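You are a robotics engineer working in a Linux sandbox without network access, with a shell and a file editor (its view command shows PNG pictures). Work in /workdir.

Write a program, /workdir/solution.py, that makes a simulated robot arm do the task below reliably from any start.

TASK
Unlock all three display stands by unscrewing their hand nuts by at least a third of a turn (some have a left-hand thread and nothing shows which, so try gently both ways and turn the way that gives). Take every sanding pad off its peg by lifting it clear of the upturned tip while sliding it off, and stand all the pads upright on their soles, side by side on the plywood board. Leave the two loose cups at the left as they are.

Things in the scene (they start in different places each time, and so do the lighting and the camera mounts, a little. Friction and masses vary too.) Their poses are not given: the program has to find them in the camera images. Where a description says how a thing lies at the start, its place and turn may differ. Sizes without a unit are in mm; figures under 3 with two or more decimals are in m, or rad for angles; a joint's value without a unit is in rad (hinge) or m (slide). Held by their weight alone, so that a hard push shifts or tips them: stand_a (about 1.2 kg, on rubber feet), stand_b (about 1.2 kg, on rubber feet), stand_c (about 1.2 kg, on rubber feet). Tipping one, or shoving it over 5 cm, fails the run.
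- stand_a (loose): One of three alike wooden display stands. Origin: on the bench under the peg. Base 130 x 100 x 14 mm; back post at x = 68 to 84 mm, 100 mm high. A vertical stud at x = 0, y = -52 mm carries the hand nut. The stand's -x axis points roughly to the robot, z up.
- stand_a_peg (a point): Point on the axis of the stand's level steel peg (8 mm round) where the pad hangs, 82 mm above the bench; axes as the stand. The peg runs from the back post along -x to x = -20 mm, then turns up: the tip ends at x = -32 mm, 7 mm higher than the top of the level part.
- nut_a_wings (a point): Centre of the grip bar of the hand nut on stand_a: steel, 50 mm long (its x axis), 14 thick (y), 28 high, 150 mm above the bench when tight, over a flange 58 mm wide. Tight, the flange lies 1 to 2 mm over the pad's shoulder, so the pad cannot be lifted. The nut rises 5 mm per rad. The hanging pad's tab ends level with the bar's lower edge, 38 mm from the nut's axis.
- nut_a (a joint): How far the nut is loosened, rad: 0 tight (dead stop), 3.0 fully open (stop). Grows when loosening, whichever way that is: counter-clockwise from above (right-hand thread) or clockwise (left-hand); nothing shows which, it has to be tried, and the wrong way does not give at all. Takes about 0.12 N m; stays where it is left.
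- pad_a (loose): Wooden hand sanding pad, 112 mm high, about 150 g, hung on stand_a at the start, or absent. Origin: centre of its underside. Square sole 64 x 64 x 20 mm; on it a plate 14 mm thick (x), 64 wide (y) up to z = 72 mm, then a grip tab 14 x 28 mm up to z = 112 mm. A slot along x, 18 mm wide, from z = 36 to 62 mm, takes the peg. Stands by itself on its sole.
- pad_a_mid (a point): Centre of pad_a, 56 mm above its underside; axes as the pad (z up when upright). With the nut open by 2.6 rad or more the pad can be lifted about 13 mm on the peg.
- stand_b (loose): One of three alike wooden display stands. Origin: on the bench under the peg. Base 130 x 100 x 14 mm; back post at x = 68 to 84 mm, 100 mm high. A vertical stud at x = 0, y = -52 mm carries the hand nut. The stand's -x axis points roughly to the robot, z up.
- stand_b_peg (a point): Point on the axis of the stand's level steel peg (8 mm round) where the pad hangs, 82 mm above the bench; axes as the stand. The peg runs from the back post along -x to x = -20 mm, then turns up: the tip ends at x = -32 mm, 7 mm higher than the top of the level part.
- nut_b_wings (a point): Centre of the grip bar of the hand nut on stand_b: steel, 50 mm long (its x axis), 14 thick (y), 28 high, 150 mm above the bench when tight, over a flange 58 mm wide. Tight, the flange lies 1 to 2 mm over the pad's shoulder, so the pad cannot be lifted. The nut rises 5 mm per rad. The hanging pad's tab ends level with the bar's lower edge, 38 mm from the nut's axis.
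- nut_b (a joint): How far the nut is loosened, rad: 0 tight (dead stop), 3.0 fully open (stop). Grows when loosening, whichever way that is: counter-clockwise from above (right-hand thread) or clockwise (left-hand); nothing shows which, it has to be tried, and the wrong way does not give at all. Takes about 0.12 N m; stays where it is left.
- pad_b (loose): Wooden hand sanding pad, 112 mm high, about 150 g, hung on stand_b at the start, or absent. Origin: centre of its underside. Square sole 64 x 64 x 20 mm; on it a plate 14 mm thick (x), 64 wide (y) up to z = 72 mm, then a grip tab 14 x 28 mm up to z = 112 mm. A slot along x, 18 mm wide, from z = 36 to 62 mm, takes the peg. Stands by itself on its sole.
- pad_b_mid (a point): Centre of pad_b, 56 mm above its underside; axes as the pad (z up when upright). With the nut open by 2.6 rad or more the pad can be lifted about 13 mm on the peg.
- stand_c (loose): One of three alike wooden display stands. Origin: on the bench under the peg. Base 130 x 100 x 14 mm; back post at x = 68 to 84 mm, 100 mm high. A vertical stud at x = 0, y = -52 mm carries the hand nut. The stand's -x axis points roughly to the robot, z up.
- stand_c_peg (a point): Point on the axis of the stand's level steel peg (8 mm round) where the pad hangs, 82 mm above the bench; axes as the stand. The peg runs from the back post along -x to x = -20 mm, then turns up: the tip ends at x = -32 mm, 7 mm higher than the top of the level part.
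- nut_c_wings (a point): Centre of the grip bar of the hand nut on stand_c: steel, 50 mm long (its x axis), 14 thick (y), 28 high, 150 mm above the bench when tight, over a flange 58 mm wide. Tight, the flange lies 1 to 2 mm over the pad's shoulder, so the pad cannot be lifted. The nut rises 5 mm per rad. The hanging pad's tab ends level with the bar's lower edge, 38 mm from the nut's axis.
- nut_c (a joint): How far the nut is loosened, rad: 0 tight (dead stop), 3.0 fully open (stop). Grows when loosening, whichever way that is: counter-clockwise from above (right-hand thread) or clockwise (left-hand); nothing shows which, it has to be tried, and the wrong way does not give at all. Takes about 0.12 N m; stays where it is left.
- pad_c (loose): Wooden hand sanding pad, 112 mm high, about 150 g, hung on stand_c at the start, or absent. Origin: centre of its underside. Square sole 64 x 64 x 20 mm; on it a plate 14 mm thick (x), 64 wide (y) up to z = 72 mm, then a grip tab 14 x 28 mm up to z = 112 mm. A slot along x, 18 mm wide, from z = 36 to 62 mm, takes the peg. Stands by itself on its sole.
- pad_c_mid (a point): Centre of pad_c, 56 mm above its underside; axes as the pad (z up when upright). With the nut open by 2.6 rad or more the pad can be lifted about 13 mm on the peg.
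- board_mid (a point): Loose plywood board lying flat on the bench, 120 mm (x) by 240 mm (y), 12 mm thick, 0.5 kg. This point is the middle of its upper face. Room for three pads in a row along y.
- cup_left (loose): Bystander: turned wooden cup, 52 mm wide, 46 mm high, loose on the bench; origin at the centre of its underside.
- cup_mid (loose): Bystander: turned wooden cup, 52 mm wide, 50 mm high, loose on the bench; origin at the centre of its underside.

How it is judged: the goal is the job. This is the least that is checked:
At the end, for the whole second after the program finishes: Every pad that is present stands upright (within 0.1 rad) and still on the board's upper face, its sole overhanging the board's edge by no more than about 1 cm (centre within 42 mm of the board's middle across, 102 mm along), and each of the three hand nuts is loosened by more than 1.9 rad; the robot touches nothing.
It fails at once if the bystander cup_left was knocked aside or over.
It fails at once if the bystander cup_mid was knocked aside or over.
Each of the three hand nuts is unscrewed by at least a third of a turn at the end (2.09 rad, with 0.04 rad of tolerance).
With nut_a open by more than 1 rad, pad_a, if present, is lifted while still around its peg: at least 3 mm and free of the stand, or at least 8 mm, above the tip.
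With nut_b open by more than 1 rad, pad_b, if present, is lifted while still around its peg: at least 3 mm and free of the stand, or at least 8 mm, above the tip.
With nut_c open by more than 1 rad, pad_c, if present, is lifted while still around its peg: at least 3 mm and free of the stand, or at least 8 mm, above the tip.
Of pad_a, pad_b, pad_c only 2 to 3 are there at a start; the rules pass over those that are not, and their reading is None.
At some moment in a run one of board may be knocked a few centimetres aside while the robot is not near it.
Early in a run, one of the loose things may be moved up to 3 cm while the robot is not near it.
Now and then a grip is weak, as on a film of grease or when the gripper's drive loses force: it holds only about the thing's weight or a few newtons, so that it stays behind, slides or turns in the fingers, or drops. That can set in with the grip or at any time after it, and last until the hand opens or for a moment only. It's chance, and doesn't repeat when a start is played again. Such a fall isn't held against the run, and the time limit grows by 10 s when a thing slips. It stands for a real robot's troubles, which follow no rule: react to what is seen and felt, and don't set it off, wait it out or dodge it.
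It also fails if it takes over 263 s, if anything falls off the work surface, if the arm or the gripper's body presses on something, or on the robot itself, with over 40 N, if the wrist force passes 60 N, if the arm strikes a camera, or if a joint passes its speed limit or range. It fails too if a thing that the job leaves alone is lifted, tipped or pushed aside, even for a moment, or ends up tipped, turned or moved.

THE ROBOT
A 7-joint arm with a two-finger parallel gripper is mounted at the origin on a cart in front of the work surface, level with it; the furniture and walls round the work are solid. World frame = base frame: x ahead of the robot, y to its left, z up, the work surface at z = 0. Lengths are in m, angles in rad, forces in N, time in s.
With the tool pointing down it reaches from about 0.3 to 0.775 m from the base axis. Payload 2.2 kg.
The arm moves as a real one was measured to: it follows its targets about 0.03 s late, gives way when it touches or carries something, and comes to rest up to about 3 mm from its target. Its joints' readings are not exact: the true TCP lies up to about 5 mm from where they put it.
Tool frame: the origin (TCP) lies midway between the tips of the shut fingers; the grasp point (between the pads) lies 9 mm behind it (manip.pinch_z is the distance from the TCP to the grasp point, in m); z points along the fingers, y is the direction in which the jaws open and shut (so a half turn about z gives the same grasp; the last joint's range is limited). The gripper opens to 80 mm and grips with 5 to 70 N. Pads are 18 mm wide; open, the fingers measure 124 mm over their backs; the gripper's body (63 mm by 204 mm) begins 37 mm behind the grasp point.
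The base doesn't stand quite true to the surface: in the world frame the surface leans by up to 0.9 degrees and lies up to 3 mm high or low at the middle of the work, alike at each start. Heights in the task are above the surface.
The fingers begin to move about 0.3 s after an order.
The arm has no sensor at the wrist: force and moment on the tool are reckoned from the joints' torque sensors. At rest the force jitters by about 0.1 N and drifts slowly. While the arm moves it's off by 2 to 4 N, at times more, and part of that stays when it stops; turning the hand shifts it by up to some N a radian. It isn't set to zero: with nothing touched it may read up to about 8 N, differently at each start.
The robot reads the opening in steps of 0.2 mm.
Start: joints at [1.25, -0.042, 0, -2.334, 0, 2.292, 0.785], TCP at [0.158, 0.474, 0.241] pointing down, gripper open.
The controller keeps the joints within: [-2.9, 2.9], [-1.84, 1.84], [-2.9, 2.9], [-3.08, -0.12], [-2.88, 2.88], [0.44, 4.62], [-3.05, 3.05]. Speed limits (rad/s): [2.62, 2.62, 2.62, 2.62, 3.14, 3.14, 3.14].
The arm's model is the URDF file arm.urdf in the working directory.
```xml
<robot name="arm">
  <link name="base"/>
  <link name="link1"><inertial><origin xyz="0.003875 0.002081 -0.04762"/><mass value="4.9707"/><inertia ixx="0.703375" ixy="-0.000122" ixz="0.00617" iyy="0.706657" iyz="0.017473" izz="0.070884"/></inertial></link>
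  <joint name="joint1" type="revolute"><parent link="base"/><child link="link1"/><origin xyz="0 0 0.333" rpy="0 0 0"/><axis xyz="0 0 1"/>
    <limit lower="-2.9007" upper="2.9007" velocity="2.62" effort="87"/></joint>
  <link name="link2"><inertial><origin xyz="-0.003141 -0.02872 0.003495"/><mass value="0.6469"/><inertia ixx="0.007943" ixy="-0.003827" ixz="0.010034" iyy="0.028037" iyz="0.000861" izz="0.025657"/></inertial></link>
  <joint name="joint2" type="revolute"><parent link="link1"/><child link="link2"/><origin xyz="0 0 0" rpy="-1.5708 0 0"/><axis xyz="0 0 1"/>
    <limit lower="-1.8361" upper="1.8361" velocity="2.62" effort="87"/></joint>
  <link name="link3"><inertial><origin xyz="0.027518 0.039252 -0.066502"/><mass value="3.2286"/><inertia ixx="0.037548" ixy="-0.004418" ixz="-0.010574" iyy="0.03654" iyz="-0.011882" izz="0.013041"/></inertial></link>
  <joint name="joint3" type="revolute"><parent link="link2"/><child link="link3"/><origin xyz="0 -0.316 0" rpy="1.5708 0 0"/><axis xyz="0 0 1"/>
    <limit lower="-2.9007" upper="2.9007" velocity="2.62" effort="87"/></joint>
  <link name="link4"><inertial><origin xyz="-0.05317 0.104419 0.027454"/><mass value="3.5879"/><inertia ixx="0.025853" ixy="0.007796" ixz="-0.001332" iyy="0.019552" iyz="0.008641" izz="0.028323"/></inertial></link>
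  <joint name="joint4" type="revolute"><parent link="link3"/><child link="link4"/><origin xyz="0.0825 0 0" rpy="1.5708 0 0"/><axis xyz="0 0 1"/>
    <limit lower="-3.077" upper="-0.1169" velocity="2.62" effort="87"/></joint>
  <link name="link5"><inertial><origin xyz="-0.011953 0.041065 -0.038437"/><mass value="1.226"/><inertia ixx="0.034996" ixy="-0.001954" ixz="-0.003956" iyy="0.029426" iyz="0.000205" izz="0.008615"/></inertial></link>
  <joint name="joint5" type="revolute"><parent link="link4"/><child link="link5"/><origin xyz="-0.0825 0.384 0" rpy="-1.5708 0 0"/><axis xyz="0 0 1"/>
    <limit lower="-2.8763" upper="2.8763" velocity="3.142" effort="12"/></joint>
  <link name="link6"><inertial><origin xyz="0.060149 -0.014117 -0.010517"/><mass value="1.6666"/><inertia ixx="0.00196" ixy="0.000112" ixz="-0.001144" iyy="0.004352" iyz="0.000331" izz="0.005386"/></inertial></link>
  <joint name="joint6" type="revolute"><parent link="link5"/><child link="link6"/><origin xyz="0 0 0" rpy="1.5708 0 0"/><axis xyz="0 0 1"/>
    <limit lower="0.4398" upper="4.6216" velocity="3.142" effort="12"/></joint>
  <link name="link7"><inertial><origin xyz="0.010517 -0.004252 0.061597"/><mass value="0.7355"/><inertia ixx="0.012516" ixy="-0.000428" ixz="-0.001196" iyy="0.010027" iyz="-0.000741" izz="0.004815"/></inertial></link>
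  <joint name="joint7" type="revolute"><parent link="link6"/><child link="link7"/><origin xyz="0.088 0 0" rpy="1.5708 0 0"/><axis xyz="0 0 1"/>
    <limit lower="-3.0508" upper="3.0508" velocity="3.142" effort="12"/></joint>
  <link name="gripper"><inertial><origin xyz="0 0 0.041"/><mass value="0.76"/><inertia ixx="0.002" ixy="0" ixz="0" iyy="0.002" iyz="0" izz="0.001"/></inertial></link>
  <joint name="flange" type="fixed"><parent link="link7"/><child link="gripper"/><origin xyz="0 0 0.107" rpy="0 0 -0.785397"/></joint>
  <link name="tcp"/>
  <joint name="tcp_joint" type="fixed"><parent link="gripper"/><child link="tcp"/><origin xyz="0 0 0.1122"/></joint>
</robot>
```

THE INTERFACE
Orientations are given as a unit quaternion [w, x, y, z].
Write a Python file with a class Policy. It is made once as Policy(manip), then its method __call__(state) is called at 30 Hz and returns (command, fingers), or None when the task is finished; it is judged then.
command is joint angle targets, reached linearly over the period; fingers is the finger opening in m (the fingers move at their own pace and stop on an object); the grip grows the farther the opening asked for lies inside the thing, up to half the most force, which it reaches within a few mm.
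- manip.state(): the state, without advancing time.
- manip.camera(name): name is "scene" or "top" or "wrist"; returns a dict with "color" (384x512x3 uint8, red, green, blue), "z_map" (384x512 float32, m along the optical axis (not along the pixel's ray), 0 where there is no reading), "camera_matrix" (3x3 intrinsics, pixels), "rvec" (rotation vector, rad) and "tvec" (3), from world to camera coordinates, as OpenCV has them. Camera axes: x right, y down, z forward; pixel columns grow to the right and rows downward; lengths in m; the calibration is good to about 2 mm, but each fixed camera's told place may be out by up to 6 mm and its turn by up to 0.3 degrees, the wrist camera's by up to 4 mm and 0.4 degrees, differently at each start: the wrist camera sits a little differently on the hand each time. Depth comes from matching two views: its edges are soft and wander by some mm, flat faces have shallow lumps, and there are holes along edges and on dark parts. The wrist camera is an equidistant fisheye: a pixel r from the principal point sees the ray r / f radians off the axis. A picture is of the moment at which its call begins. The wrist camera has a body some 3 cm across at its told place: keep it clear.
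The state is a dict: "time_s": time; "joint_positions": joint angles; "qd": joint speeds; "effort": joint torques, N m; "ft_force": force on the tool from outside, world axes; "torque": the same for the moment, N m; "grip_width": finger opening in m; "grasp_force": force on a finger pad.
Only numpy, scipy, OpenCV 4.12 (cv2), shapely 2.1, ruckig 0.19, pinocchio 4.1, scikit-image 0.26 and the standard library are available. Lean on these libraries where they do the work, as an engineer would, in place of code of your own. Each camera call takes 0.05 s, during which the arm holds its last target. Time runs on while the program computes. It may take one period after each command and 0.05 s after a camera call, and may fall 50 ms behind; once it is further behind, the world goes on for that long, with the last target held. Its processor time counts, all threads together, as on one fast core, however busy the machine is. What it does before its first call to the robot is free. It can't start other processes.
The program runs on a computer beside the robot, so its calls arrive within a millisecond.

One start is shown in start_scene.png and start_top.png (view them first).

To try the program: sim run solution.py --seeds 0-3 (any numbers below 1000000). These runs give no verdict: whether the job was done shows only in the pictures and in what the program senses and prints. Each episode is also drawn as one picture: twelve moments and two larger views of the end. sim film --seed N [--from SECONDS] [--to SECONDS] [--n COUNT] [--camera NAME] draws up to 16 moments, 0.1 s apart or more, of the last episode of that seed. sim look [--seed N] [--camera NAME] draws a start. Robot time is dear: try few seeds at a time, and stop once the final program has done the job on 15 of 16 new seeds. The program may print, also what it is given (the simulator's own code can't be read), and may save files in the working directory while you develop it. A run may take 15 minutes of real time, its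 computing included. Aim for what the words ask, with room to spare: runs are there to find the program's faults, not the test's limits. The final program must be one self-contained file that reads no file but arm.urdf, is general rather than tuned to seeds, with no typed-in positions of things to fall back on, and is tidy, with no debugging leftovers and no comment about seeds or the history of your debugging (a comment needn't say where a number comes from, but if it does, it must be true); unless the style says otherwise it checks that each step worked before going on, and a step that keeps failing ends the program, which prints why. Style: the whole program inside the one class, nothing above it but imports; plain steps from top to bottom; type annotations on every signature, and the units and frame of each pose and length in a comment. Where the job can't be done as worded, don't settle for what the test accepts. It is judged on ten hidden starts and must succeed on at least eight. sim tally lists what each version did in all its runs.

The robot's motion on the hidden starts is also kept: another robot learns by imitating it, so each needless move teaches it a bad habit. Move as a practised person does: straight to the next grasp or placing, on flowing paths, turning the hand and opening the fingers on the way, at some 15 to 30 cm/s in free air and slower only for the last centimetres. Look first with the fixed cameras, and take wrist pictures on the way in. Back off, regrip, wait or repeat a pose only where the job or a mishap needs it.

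View /workdir/start_scene.png

View /workdir/start_top.png

```bash
cd /workdir; ls -la; sim --help; sim run --help; sim film --help; sim look --help; nproc; python3 -V
```

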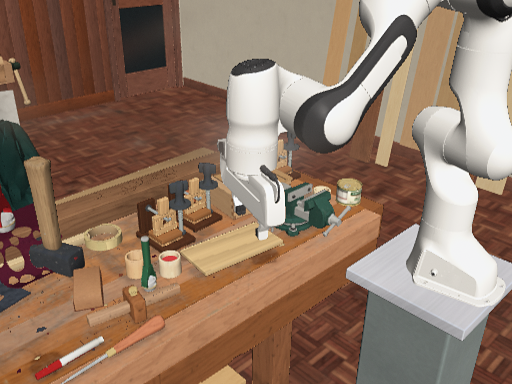

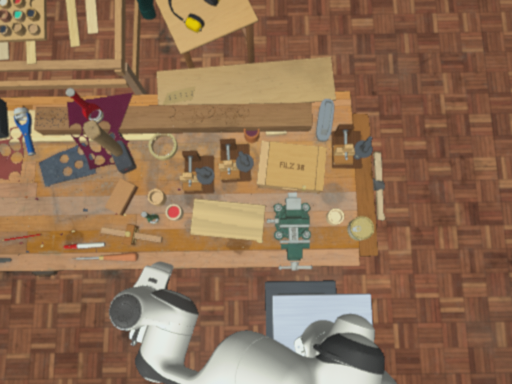

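```text
total 552
drwxr-xr-x  3 agent agent   4096 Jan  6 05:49 .
drwxr-xr-x 23 root  root    4096 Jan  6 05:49 ..
-rw-r--r--  1 agent agent   3568 Jan  1  1970 arm.urdf
drwxr-xr-x  2 agent agent   4096 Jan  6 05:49 pics
-rw-r--r--  1 agent agent 295610 Jan  1  1970 start_scene.png
-rw-r--r--  1 agent agent 247885 Jan  1  1970 start_top.png
usage: sim [-h] {run,look,film,tally} ...

positional arguments:
  {run,look,film,tally}

options:
  -h, --help            show this help message and exit
usage: sim run [-h] [--seeds SEEDS] [--film] program

positional arguments:
  program

options:
  -h, --help     show this help message and exit
  --seeds SEEDS
  --film
usage: sim film [-h] [--seed SEED] [--from START] [--to STOP] [--n N]
                [--camera CAMERA]

options:
  -h, --help       show this help message and exit
  --seed SEED
  --from START
  --to STOP
  --n N
  --camera CAMERA
usage: sim look [-h] [--seed SEED] [--camera CAMERA]

options:
  -h, --help       show this help message and exit
  --seed SEED
  --camera CAMERA
4
Python 3.13.15
```

```bash
cd /workdir; mkdir -p d; cat > probe.py <<'E'
import numpy as np, pickle, os, time
class Policy:
    def __init__(s, manip):
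        s.m=manip
        d={n:manip.camera(n) for n in ("scene","top","wrist")}
        d['top2']=manip.camera('top')
        d['state']=manip.state()
        print([a for a in dir(manip) if not a.startswith('_')], manip.pinch_z, d['state'])
        f='d/start_%d.pkl'%(int(abs(d['top']['tvec'][0])*1e7)%100000)
        print(f)
        pickle.dump(d,open(f,'wb'))
    def __call__(s,st): return None
E
time sim run probe.py --seeds 0-5; ls d pics
```

```text
seed 0: ran (1.5 s)
  peaks (forces smoothed over 0.04 s; joint_speed as a share of its limit): {'wrist_N': 0.03, 'joint_speed': 0.0}
  printed:
    ['Unreachable', 'camera', 'pinch_z', 'state'] 0.0088 {'time_s': 0.2, 'joint_positions': array([ 1.24966702e+00, -4.24873269e-02,  7.62055766e-05, -2.33653425e+00,
            3.62238931e-05,  2.29219402e+00,  7.85417508e-01]), 'qd': array([ 1.37013505e-04, -6.68120704e-05, -2.09808462e-04,  1.06717139e-03,
            9.13134362e-04, -1.55718185e-04,  5.73230592e-05]), 'effort': array([  1.04253896, -28.22798606,   0.96490301,  21.85499135,
             0.66643012,   2.25904821,  -0.05621902]), 'ft_force': array([ 1.69713067,  1.67450938, -2.98014122]), 'torque': array([ 0.22274517, -0.4215052 , -0.11377618]), 'grasp_force': 0.0, 'grip_width': 0.080442}
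    d/start_62876.pkl
seed 1: ran (1.5 s)
  peaks (forces smoothed over 0.04 s; joint_speed as a share of its limit): {'wrist_N': 0.03, 'joint_speed': 0.0}
  printed:
    ['Unreachable', 'camera', 'pinch_z', 'state'] 0.0088 {'time_s': 0.2, 'joint_positions': array([ 1.24964979e+00, -4.24899007e-02,  9.04836769e-05, -2.33655489e+00,
            4.76851820e-05,  2.29219420e+00,  7.85429782e-01]), 'qd': array([-5.58650615e-04, -5.06001215e-04,  2.89537403e-05,  9.29889969e-04,
            5.14005569e-04,  1.87269213e-04, -2.41412161e-04]), 'effort': array([  0.77834203, -27.59102787,   0.73586127,  22.99999268,
             0.384944  ,   3.12492938,  -0.06728885]), 'ft_force': array([-0.32355334, -3.02156707, -0.89202102]), 'torque': array([-0.12276912,  0.04345491, -0.13339203]), 'grasp_force': 0.0, 'grip_width': 0.080442}
    d/start_88880.pkl
seed 2: ran (1.5 s)
  peaks (forces smoothed over 0.04 s; joint_speed as a share of its limit): {'wrist_N': 0.03, 'joint_speed': 0.0}
  printed:
    ['Unreachable', 'camera', 'pinch_z', 'state'] 0.0088 {'time_s': 0.2, 'joint_positions': array([ 1.24966020e+00, -4.25023840e-02,  7.36444983e-05, -2.33653083e+00,
            3.37462470e-05,  2.29217881e+00,  7.85409489e-01]), 'qd': array([-1.82565700e-04,  5.05316331e-05,  9.73119273e-04,  6.54895005e-04,
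            3.49487792e-04,  2.66109697e-04, -9.33707491e-05]), 'effort': array([  0.26494033, -28.50391669,   0.23241928,  22.88426421,
             0.31057639,   2.80867529,   0.05911035]), 'ft_force': array([-0.25070337, -0.18907121, -2.95257727]), 'torque': array([ 0.08463665,  0.18258698, -0.01597503]), 'grasp_force': 0.0, 'grip_width': 0.080442}
    d/start_98315.pkl
seed 3: ran (1.5 s)
  peaks (forces smoothed over 0.04 s; joint_speed as a share of its limit): {'wrist_N': 0.03, 'joint_speed': 0.0}
  printed:
    ['Unreachable', 'camera', 'pinch_z', 'state'] 0.0088 {'time_s': 0.2, 'joint_positions': array([ 1.24969217e+00, -4.24870611e-02,  8.06672351e-05, -2.33652813e+00,
            3.99597696e-05,  2.29220418e+00,  7.85409289e-01]), 'qd': array([-0.00011673, -0.00018153, -0.00027727,  0.00047678,  0.00061056,
           -0.00095481,  0.00048291]), 'effort': array([  0.74778266, -26.10329624,   0.72116994,  20.37776347,
             0.49954323,   2.16125179,   0.08846218]), 'ft_force': array([1.19948127, 0.7579809 , 1.83974409]), 'torque': array([ 0.12012829, -0.10995983, -0.02759725]), 'grasp_force': 0.0, 'grip_width': 0.080442}
    d/start_12883.pkl
seed 4: ran (1.5 s)
  peaks (forces smoothed over 0.04 s; joint_speed as a share of its limit): {'wrist_N': 0.03, 'joint_speed': 0.0}
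  printed:
    ['Unreachable', 'camera', 'pinch_z', 'state'] 0.0088 {'time_s': 0.2, 'joint_positions': array([ 1.24963438e+00, -4.24996566e-02,  1.04934533e-04, -2.33653860e+00,
            5.30692686e-05,  2.29218005e+00,  7.85413640e-01]), 'qd': array([ 6.70811793e-04, -6.74325737e-04,  2.77144655e-04,  1.28816030e-03,
            1.02978766e-03,  1.19709997e-07, -4.91116552e-04]), 'effort': array([ -1.1519457 , -27.78826709,  -1.19282884,  23.02483212,
            -0.14431862,   3.25788569,  -0.17054902]), 'ft_force': array([-3.88610978, -1.14084803, -0.91301794]), 'torque': array([-0.12861185,  0.61698767, -0.24265996]), 'grasp_force': 0.0, 'grip_width': 0.080442}
    d/start_34223.pkl
seed 5: ran (1.5 s)
  peaks (forces smoothed over 0.04 s; joint_speed as a share of its limit): {'wrist_N': 0.03, 'joint_speed': 0.0}
  printed:
    ['Unreachable', 'camera', 'pinch_z', 'state'] 0.0088 {'time_s': 0.2, 'joint_positions': array([ 1.24967101e+00, -4.24789067e-02,  1.00012788e-04, -2.33653421e+00,
            3.29374228e-05,  2.29220251e+00,  7.85419313e-01]), 'qd': array([ 4.26718544e-04, -8.88102758e-04,  7.73395944e-04,  1.39126074e-03,
           -7.83960260e-05, -1.00822300e-05, -3.58985024e-04]), 'effort': array([  0.07458855, -27.88982931,   0.03831862,  22.94689112,
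             0.79730049,   3.36500077,   0.38416731]), 'ft_force': array([-0.43510272, -1.83669002, -0.4981406 ]), 'torque': array([-0.50958283, -0.00258218,  0.32522301]), 'grasp_force': 0.0, 'grip_width': 0.080442}
    d/start_17750.pkl
6 run
d:
start_12883.pkl
start_17750.pkl
start_34223.pkl
start_62876.pkl
start_88880.pkl
start_98315.pkl

pics:

real	0m12.530s
user	0m0.023s
sys	0m0.005s
```

```bash
cd /workdir; i=0; for f in 62876 88880 98315 12883 34223 17750; do mv d/start_$f.pkl d/s$i.pkl; i=$((i+1)); done
cat > u.py <<'E'
import numpy as np, cv2, pickle
np.set_printoptions(precision=4,suppress=True,linewidth=160)
def cloud(c,fish=False):
    K=c['camera_matrix'];z=c['z_map'].astype(float)
    v,u=np.mgrid[:384,:512]
    x=(u-K[0,2])/K[0,0];y=(v-K[1,2])/K[1,1]
    if fish:
        r=np.hypot(x,y);s=np.tan(np.minimum(r,1.5))/np.maximum(r,1e-9);x=x*s;y=y*s
    P=np.dstack([x*z,y*z,z]);R=cv2.Rodrigues(np.array(c['rvec'],float))[0]
    W=(P-np.ravel(c['tvec']))@R;W[z<=0]=np.nan
    return W
def pose(c):
    R=cv2.Rodrigues(np.array(c['rvec'],float))[0];return R.T,-R.T@np.ravel(c['tvec'])
def hcol(h,lo=-.01,hi=.19):
    im=cv2.applyColorMap(np.clip(np.nan_to_num((h-lo)/(hi-lo))*255,0,255).astype(np.uint8),cv2.COLORMAP_TURBO);im[np.isnan(h)]=0;return im
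E
python3 -c "import matplotlib" ; cat > a.py <<'E'
from u import *
rows=[]
for i in range(6):
    d=pickle.load(open(f'd/s{i}.pkl','rb'))
    if i<2:
      for n in ('scene','top','wrist'): print(n,d[n]['camera_matrix'],*pose(d[n]),sep='\n')
    c=d['top'];W=cloud(c)
    sl=np.s_[100:280,120:400]
    rows.append(cv2.resize(np.hstack([c['color'][sl][...,::-1],hcol(W[...,2])[sl]]),None,fx=3,fy=3,interpolation=cv2.INTER_NEAREST))
cv2.imwrite('a.png',np.vstack(rows[:3]));cv2.imwrite('b.png',np.vstack(rows[3:]))
c=d['wrist'];s=d['scene'];cv2.imwrite('c.png',cv2.resize(np.vstack([np.hstack([c['color'][...,::-1],hcol(cloud(c,1)[...,2])]),np.hstack([s['color'][...,::-1],hcol(cloud(s)[...,2])])]),None,fx=1.7,fy=1.7))
E
python3 a.py
```

View /workdir/a.png

View /workdir/b.png

View /workdir/c.png

```text
scene
[[512.636    0.     250.4255]
 [  0.     512.636  188.1213]
 [  0.       0.       1.    ]]
[[-0.6961 -0.2968  0.6537]
 [-0.7172  0.3276 -0.615 ]
 [-0.0317 -0.897  -0.4409]]
[-0.4279  1.0073  0.6931]
top
[[420.5375   0.     257.3264]
 [  0.     420.5375 195.2382]
 [  0.       0.       1.    ]]
[[ 0.0026 -0.9833  0.1819]
 [-1.     -0.0026 -0.0001]
 [ 0.0006 -0.1819 -0.9833]]
[0.2406 0.2177 1.4031]
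wrist
[[297.3186   0.     259.3297]
 [  0.     297.3186 190.5363]
 [  0.       0.       1.    ]]
[[ 0.9489 -0.295  -0.1118]
 [-0.3155 -0.8881 -0.3344]
 [-0.0006  0.3526 -0.9358]]
[0.1774 0.5451 0.3329]
scene
[[512.636    0.     250.4255]
 [  0.     512.636  188.1213]
 [  0.       0.       1.    ]]
[[-0.6713 -0.32    0.6686]
 [-0.7411  0.3042 -0.5985]
 [-0.0119 -0.8973 -0.4413]]
[-0.4118  1.0257  0.6959]
top
[[420.5375   0.     257.3264]
 [  0.     420.5375 195.2382]
 [  0.       0.       1.    ]]
[[-0.0191 -0.9873  0.1577]
 [-0.9998  0.0186 -0.0049]
 [ 0.0019 -0.1578 -0.9875]]
[0.2404 0.207  1.3986]
wrist
[[297.3186   0.     259.3297]
 [  0.     297.3186 190.5363]
 [  0.       0.       1.    ]]
[[ 0.9489 -0.295  -0.1118]
 [-0.3155 -0.8881 -0.3344]
 [-0.0006  0.3526 -0.9358]]
[0.1774 0.5451 0.3329]
Traceback (most recent call last):
  File "<string>", line 1, in <module>
    import matplotlib
ModuleNotFoundError: No module named 'matplotlib'
```

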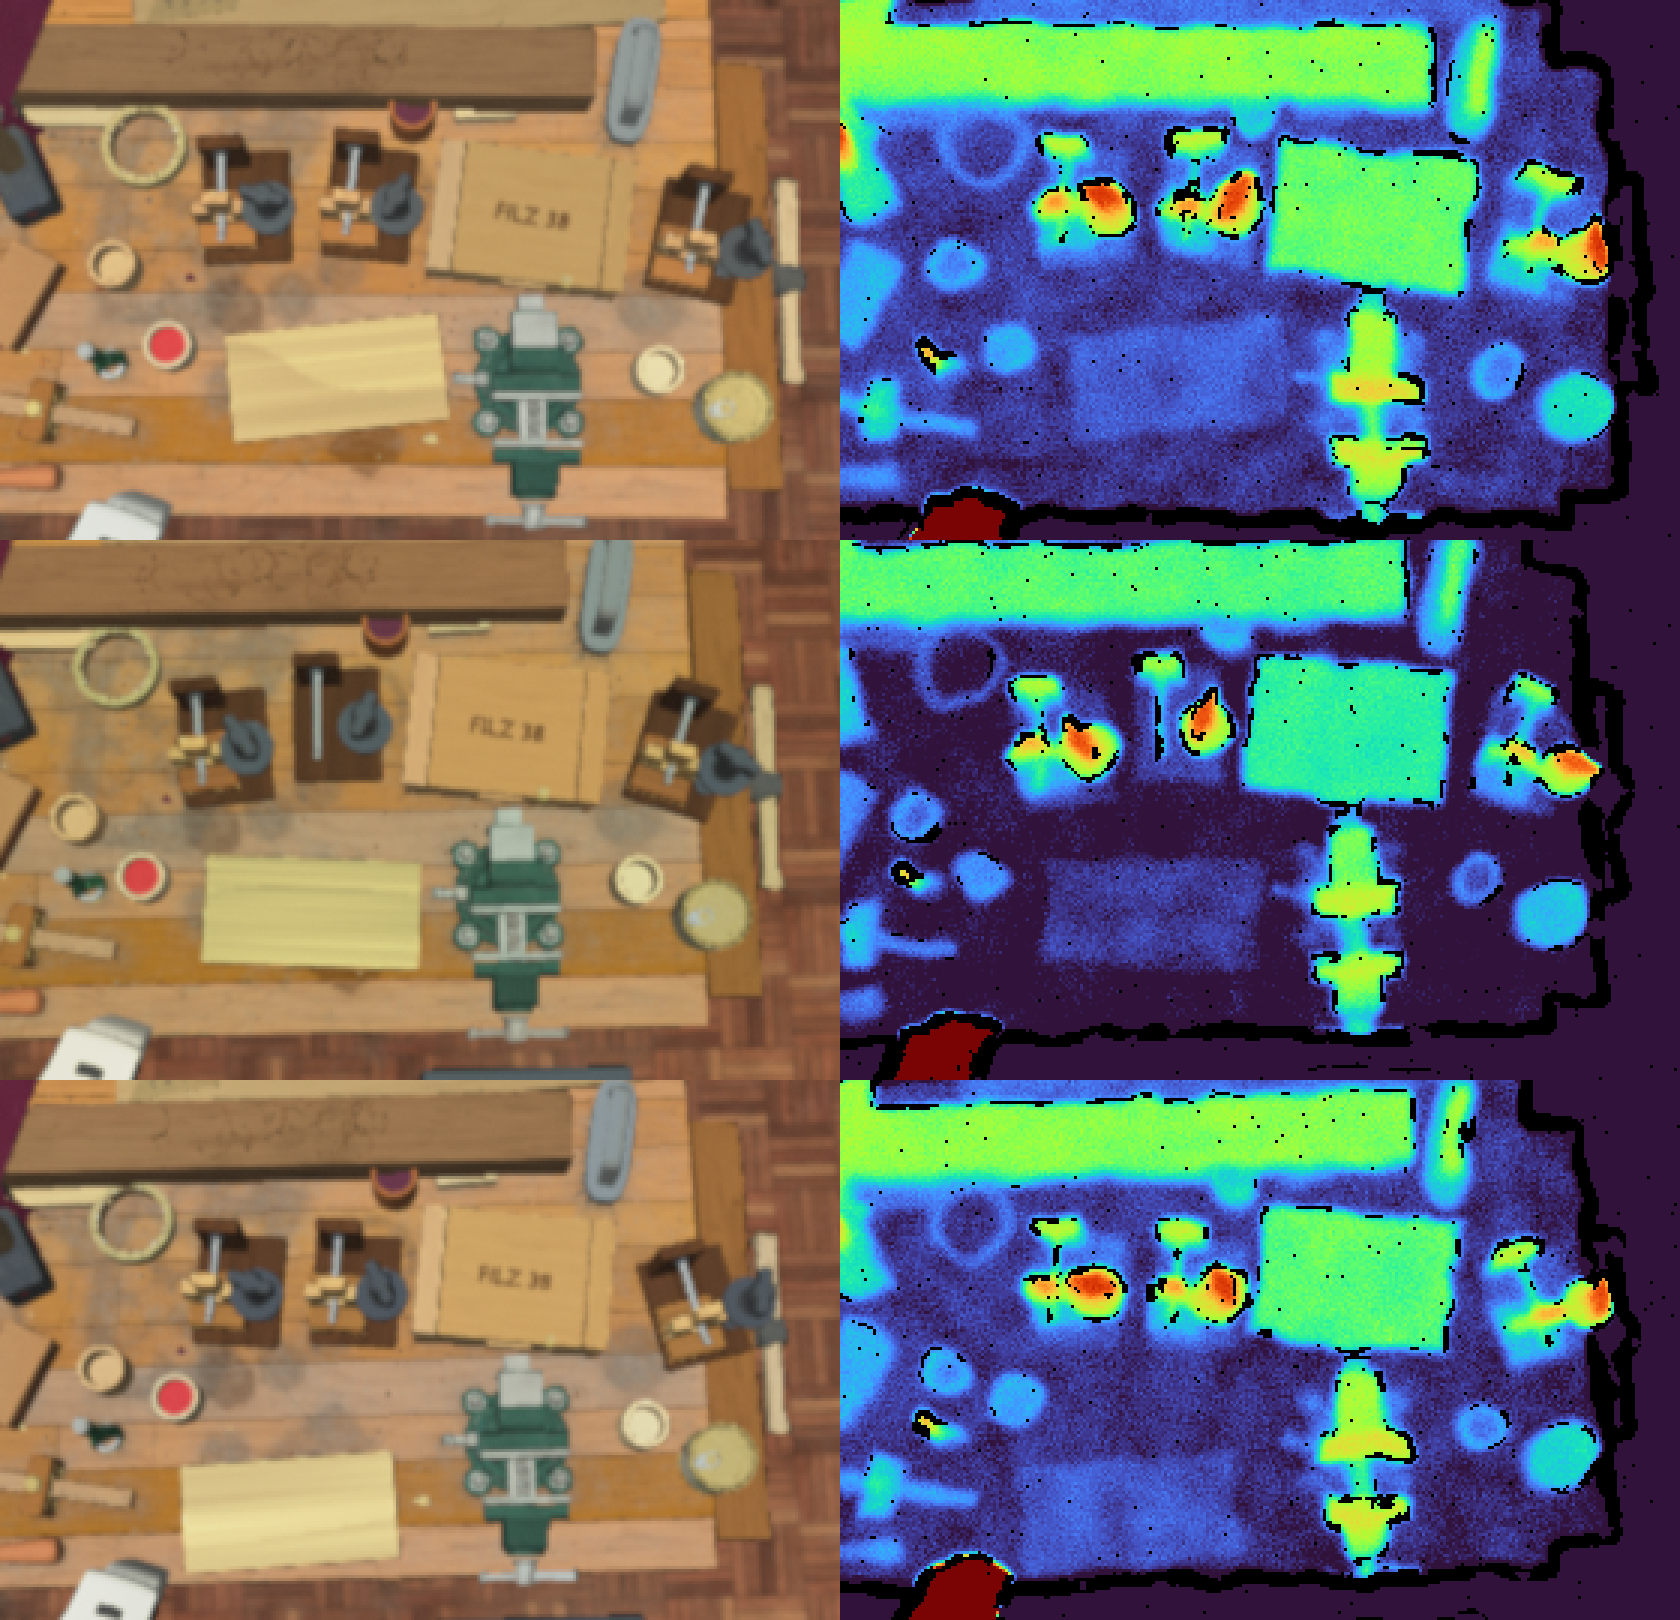

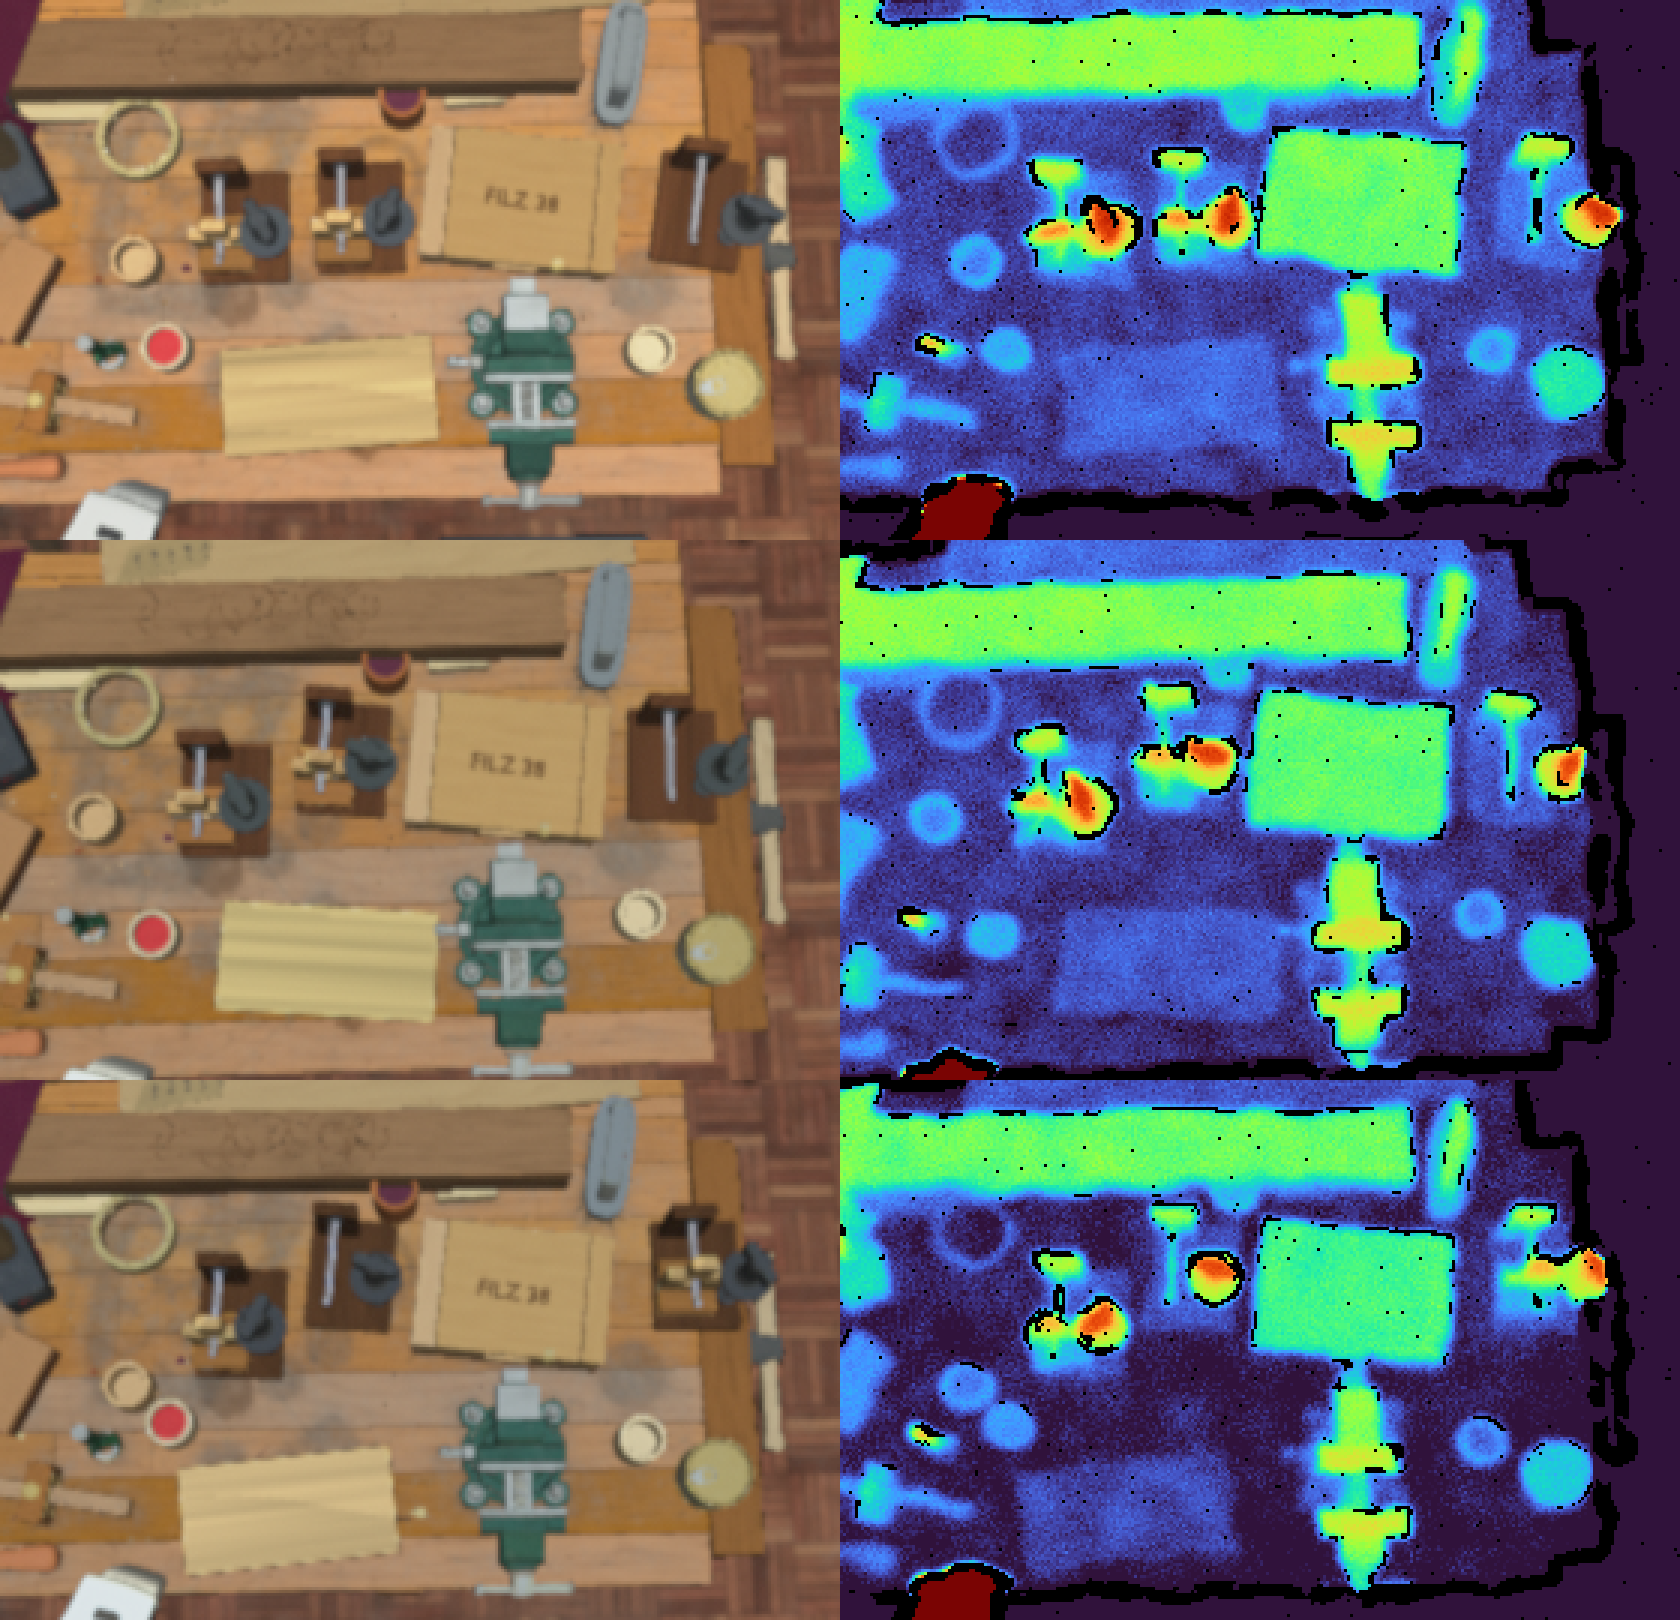

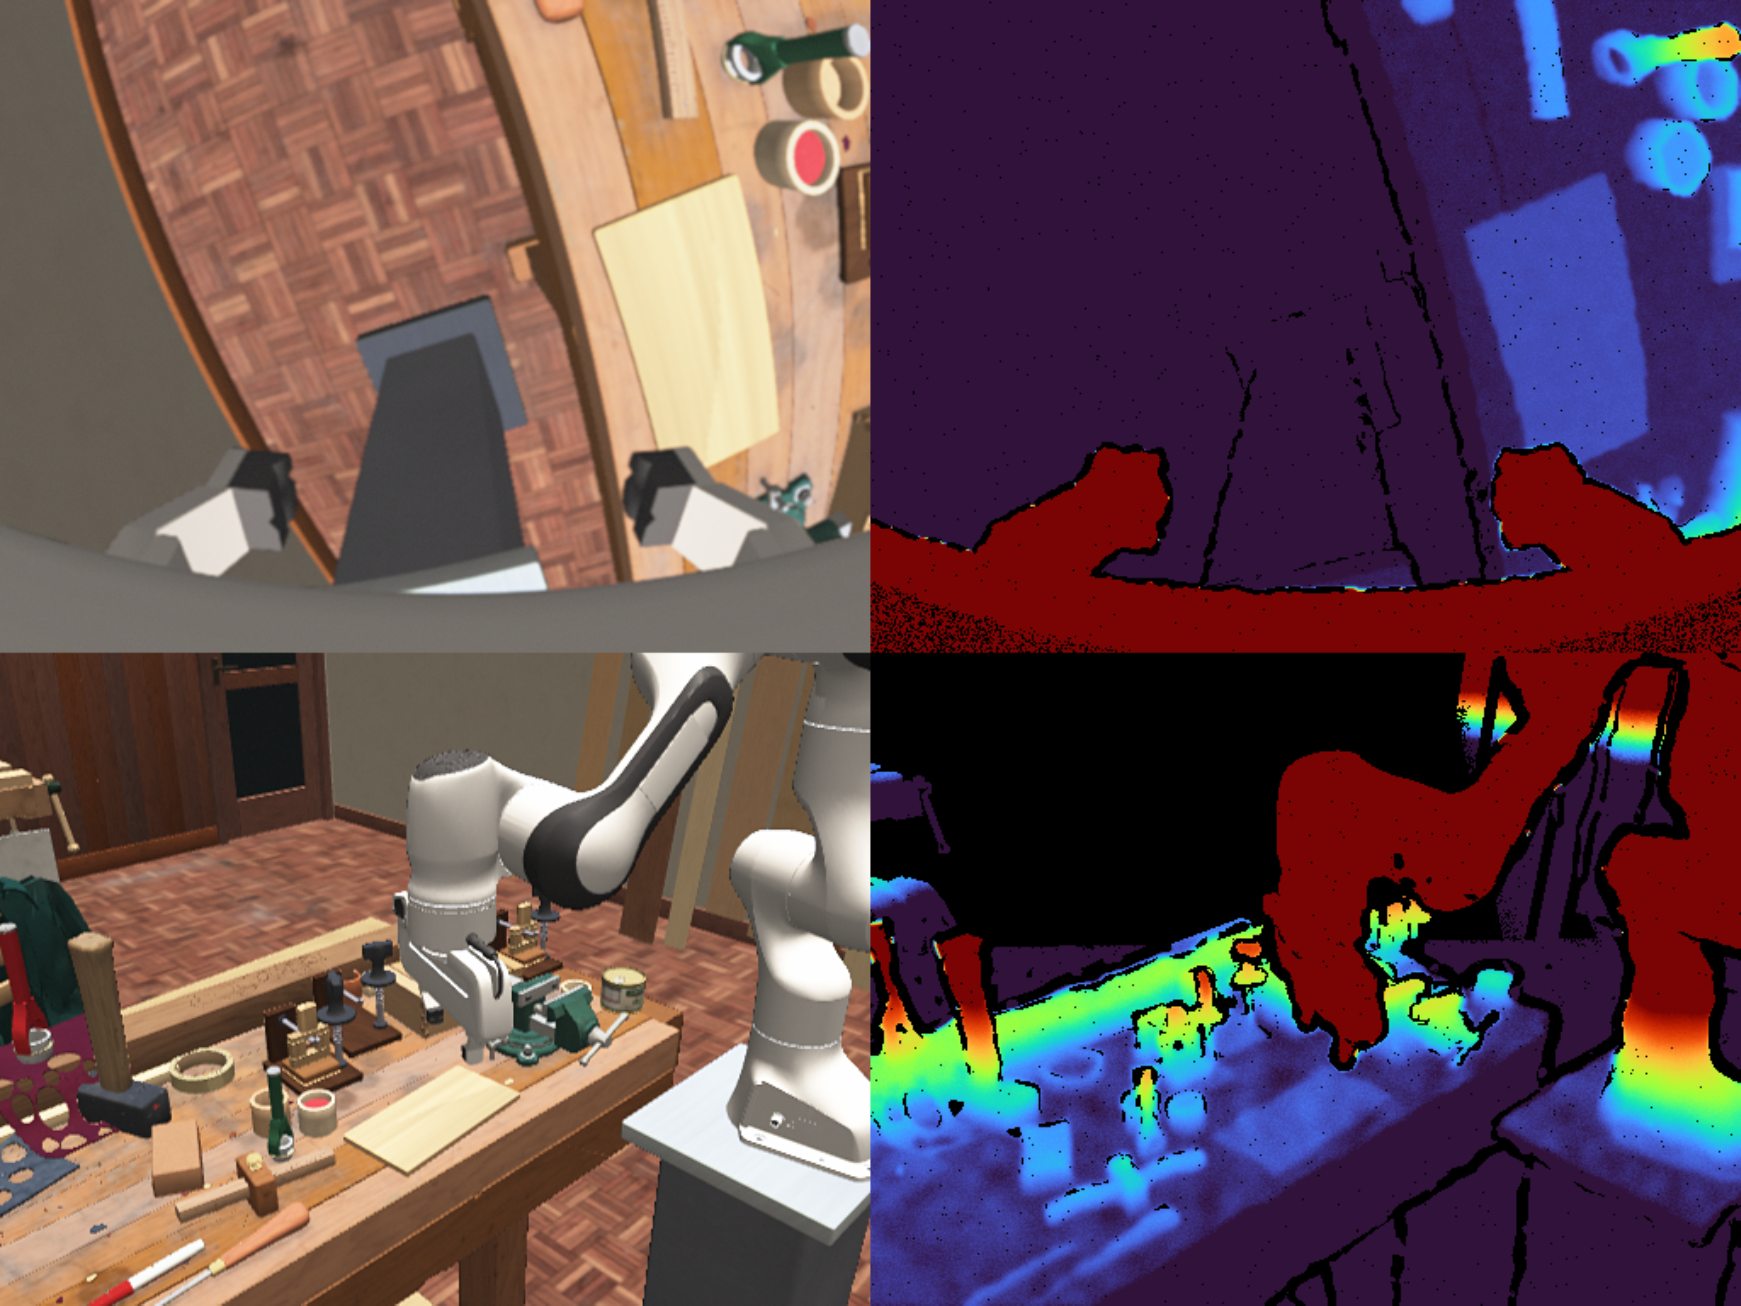

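```bash
cd /workdir; cat >> u.py <<'E'
import pinocchio as pin
M=pin.buildModelFromUrdf('arm.urdf');D=M.createData();F=M.getFrameId('tcp')
def fk(q):
    pin.framesForwardKinematics(M,D,np.array(q));return D.oMf[F].homogeneous.copy()
E
cat > a.py <<'E'
from u import *
rows=[]
for i in range(6):
    d=pickle.load(open(f'd/s{i}.pkl','rb'));c=d['wrist'];T=fk(d['state']['joint_positions'])
    R,p=pose(c)
    if i==0: print(T[:3,:3].T@R,T[:3,:3].T@(p-T[:3,3]))
    W=cloud(c,1);P=(W-T[:3,3])@T[:3,:3]
    for s in(1,-1):
        m=(abs(P[...,0])<.03)&(s*P[...,1]>.02)&(s*P[...,1]<.08)&(P[...,2]>-.02)&(P[...,2]<.015)
        Q=P[m];print(i,s,len(Q),np.percentile(Q,[2,50,98],axis=0).T.ravel()*1000)
    sl=np.s_[250:384]
    rows.append(np.hstack([c['color'][sl][...,::-1],hcol(P[...,0],-.015,.04)[sl],hcol(P[...,2],-.07,.01)[sl]]))
    for n,f in(('wrist',1),('top',0),('scene',0)):
        W=cloud(d[n],f).reshape(-1,3);W=W[(W[:,0]>.25)&(W[:,0]<.7)&(abs(W[:,1]-.25)<.45)&(abs(W[:,2])<.03)]
        A=np.c_[W[:,:2]-[.4,.3],np.ones(len(W))];k=abs(W[:,2]-np.percentile(W[:,2],35))<.008
        for _ in range(8):
            x=np.linalg.lstsq(A[k],W[k,2],rcond=None)[0];r=W[:,2]-A@x;k=abs(r)<.004
        print('   ',n,x,r[k].std())
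cv2.imwrite('a.png',cv2.resize(np.vstack(rows),None,fx=1.25,fy=1.25))
E
python3 a.py
```

View /workdir/a.png

```text
[[ 0.0001 -0.9364 -0.3509]
 [ 1.      0.0003 -0.0005]
 [ 0.0006 -0.3509  0.9364]] [ 0.0739 -0.0037 -0.0925]
0 1 1915 [-18.4751   1.7926   5.9753  40.8135  44.346   61.0896 -19.9223 -14.7479   2.3299]
0 -1 1579 [-18.1333   3.8194   5.9584 -58.1911 -41.7637 -37.5766 -19.9488 -14.1793   3.91  ]
    wrist [-0.0009 -0.0032  0.0009] 0.0010134106261572714
    top [0.0094 0.0021 0.0004] 0.002188951700817623
    scene [ 0.0081  0.0106 -0.008 ] 0.002031920170962026
1 1 2221 [-17.6369   1.6718   6.3221  37.0241  41.4133  56.9871 -19.7177 -15.267    1.5824]
1 -1 2074 [-17.1507   2.0251   5.919  -60.8784 -46.379  -42.2376 -19.7614 -15.565    0.1322]
    wrist [ 0.0028 -0.0045 -0.0012] 0.0010239249936046784
    top [ 0.0064  0.0051 -0.0115] 0.0021790596042000738
    scene [ 0.0105  0.0076 -0.0094] 0.002068829233501551
2 1 2118 [-18.3444  -0.3762   4.2171  40.5044  44.8837  58.6573 -19.6678 -14.7629   4.0017]
2 -1 2202 [-18.0105   0.1942   4.3887 -58.8567 -44.2266 -39.334  -19.564  -14.8507   2.5995]
    wrist [ 0.0075 -0.0043 -0.0019] 0.0010216540318539102
    top [ 0.0079  0.0052 -0.0014] 0.002183504442539568
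    scene [ 0.011   0.0073 -0.0102] 0.002093842236979806
3 1 2003 [-18.9133   3.6116   7.8915  40.0347  43.9023  62.0124 -19.935  -14.9656   5.3339]
3 -1 1819 [-16.2469   4.5988   7.8702 -60.969  -43.1226 -39.1836 -19.9479 -15.0138   2.6816]
    wrist [ 0.0009 -0.0048 -0.0004] 0.0010348493367043177
    top [ 0.005  -0.0012  0.0024] 0.0021818465329288693
    scene [ 0.0052 -0.0002  0.0003] 0.002026750745455606
4 1 2508 [-14.8306   3.0625   8.2905  39.7619  45.6221  57.9504 -19.5362 -13.9179   6.0402]
4 -1 2495 [-15.3232   3.2418   7.8645 -58.8204 -45.439  -39.5907 -19.537  -14.1621   4.2389]
    wrist [ 0.0025 -0.0047 -0.0049] 0.0010149296208405293
    top [ 0.009   0.003  -0.0006] 0.002157023999892539
    scene [ 0.0106  0.0048 -0.0041] 0.002173710608605128
5 1 2453 [-13.7558   4.2936   9.3179  40.9908  46.4819  59.8844 -19.5895 -14.11     3.6549]
5 -1 2432 [-11.3769   5.3659   9.756  -56.5756 -44.3799 -38.7949 -19.628  -14.7229   2.0302]
    wrist [ 0.0051 -0.0036 -0.0053] 0.0010045458239643075
    top [ 0.011   0.0032 -0.0079] 0.0021922474991385773
    scene [ 0.0084  0.0009 -0.0021] 0.0020644631542098895
```

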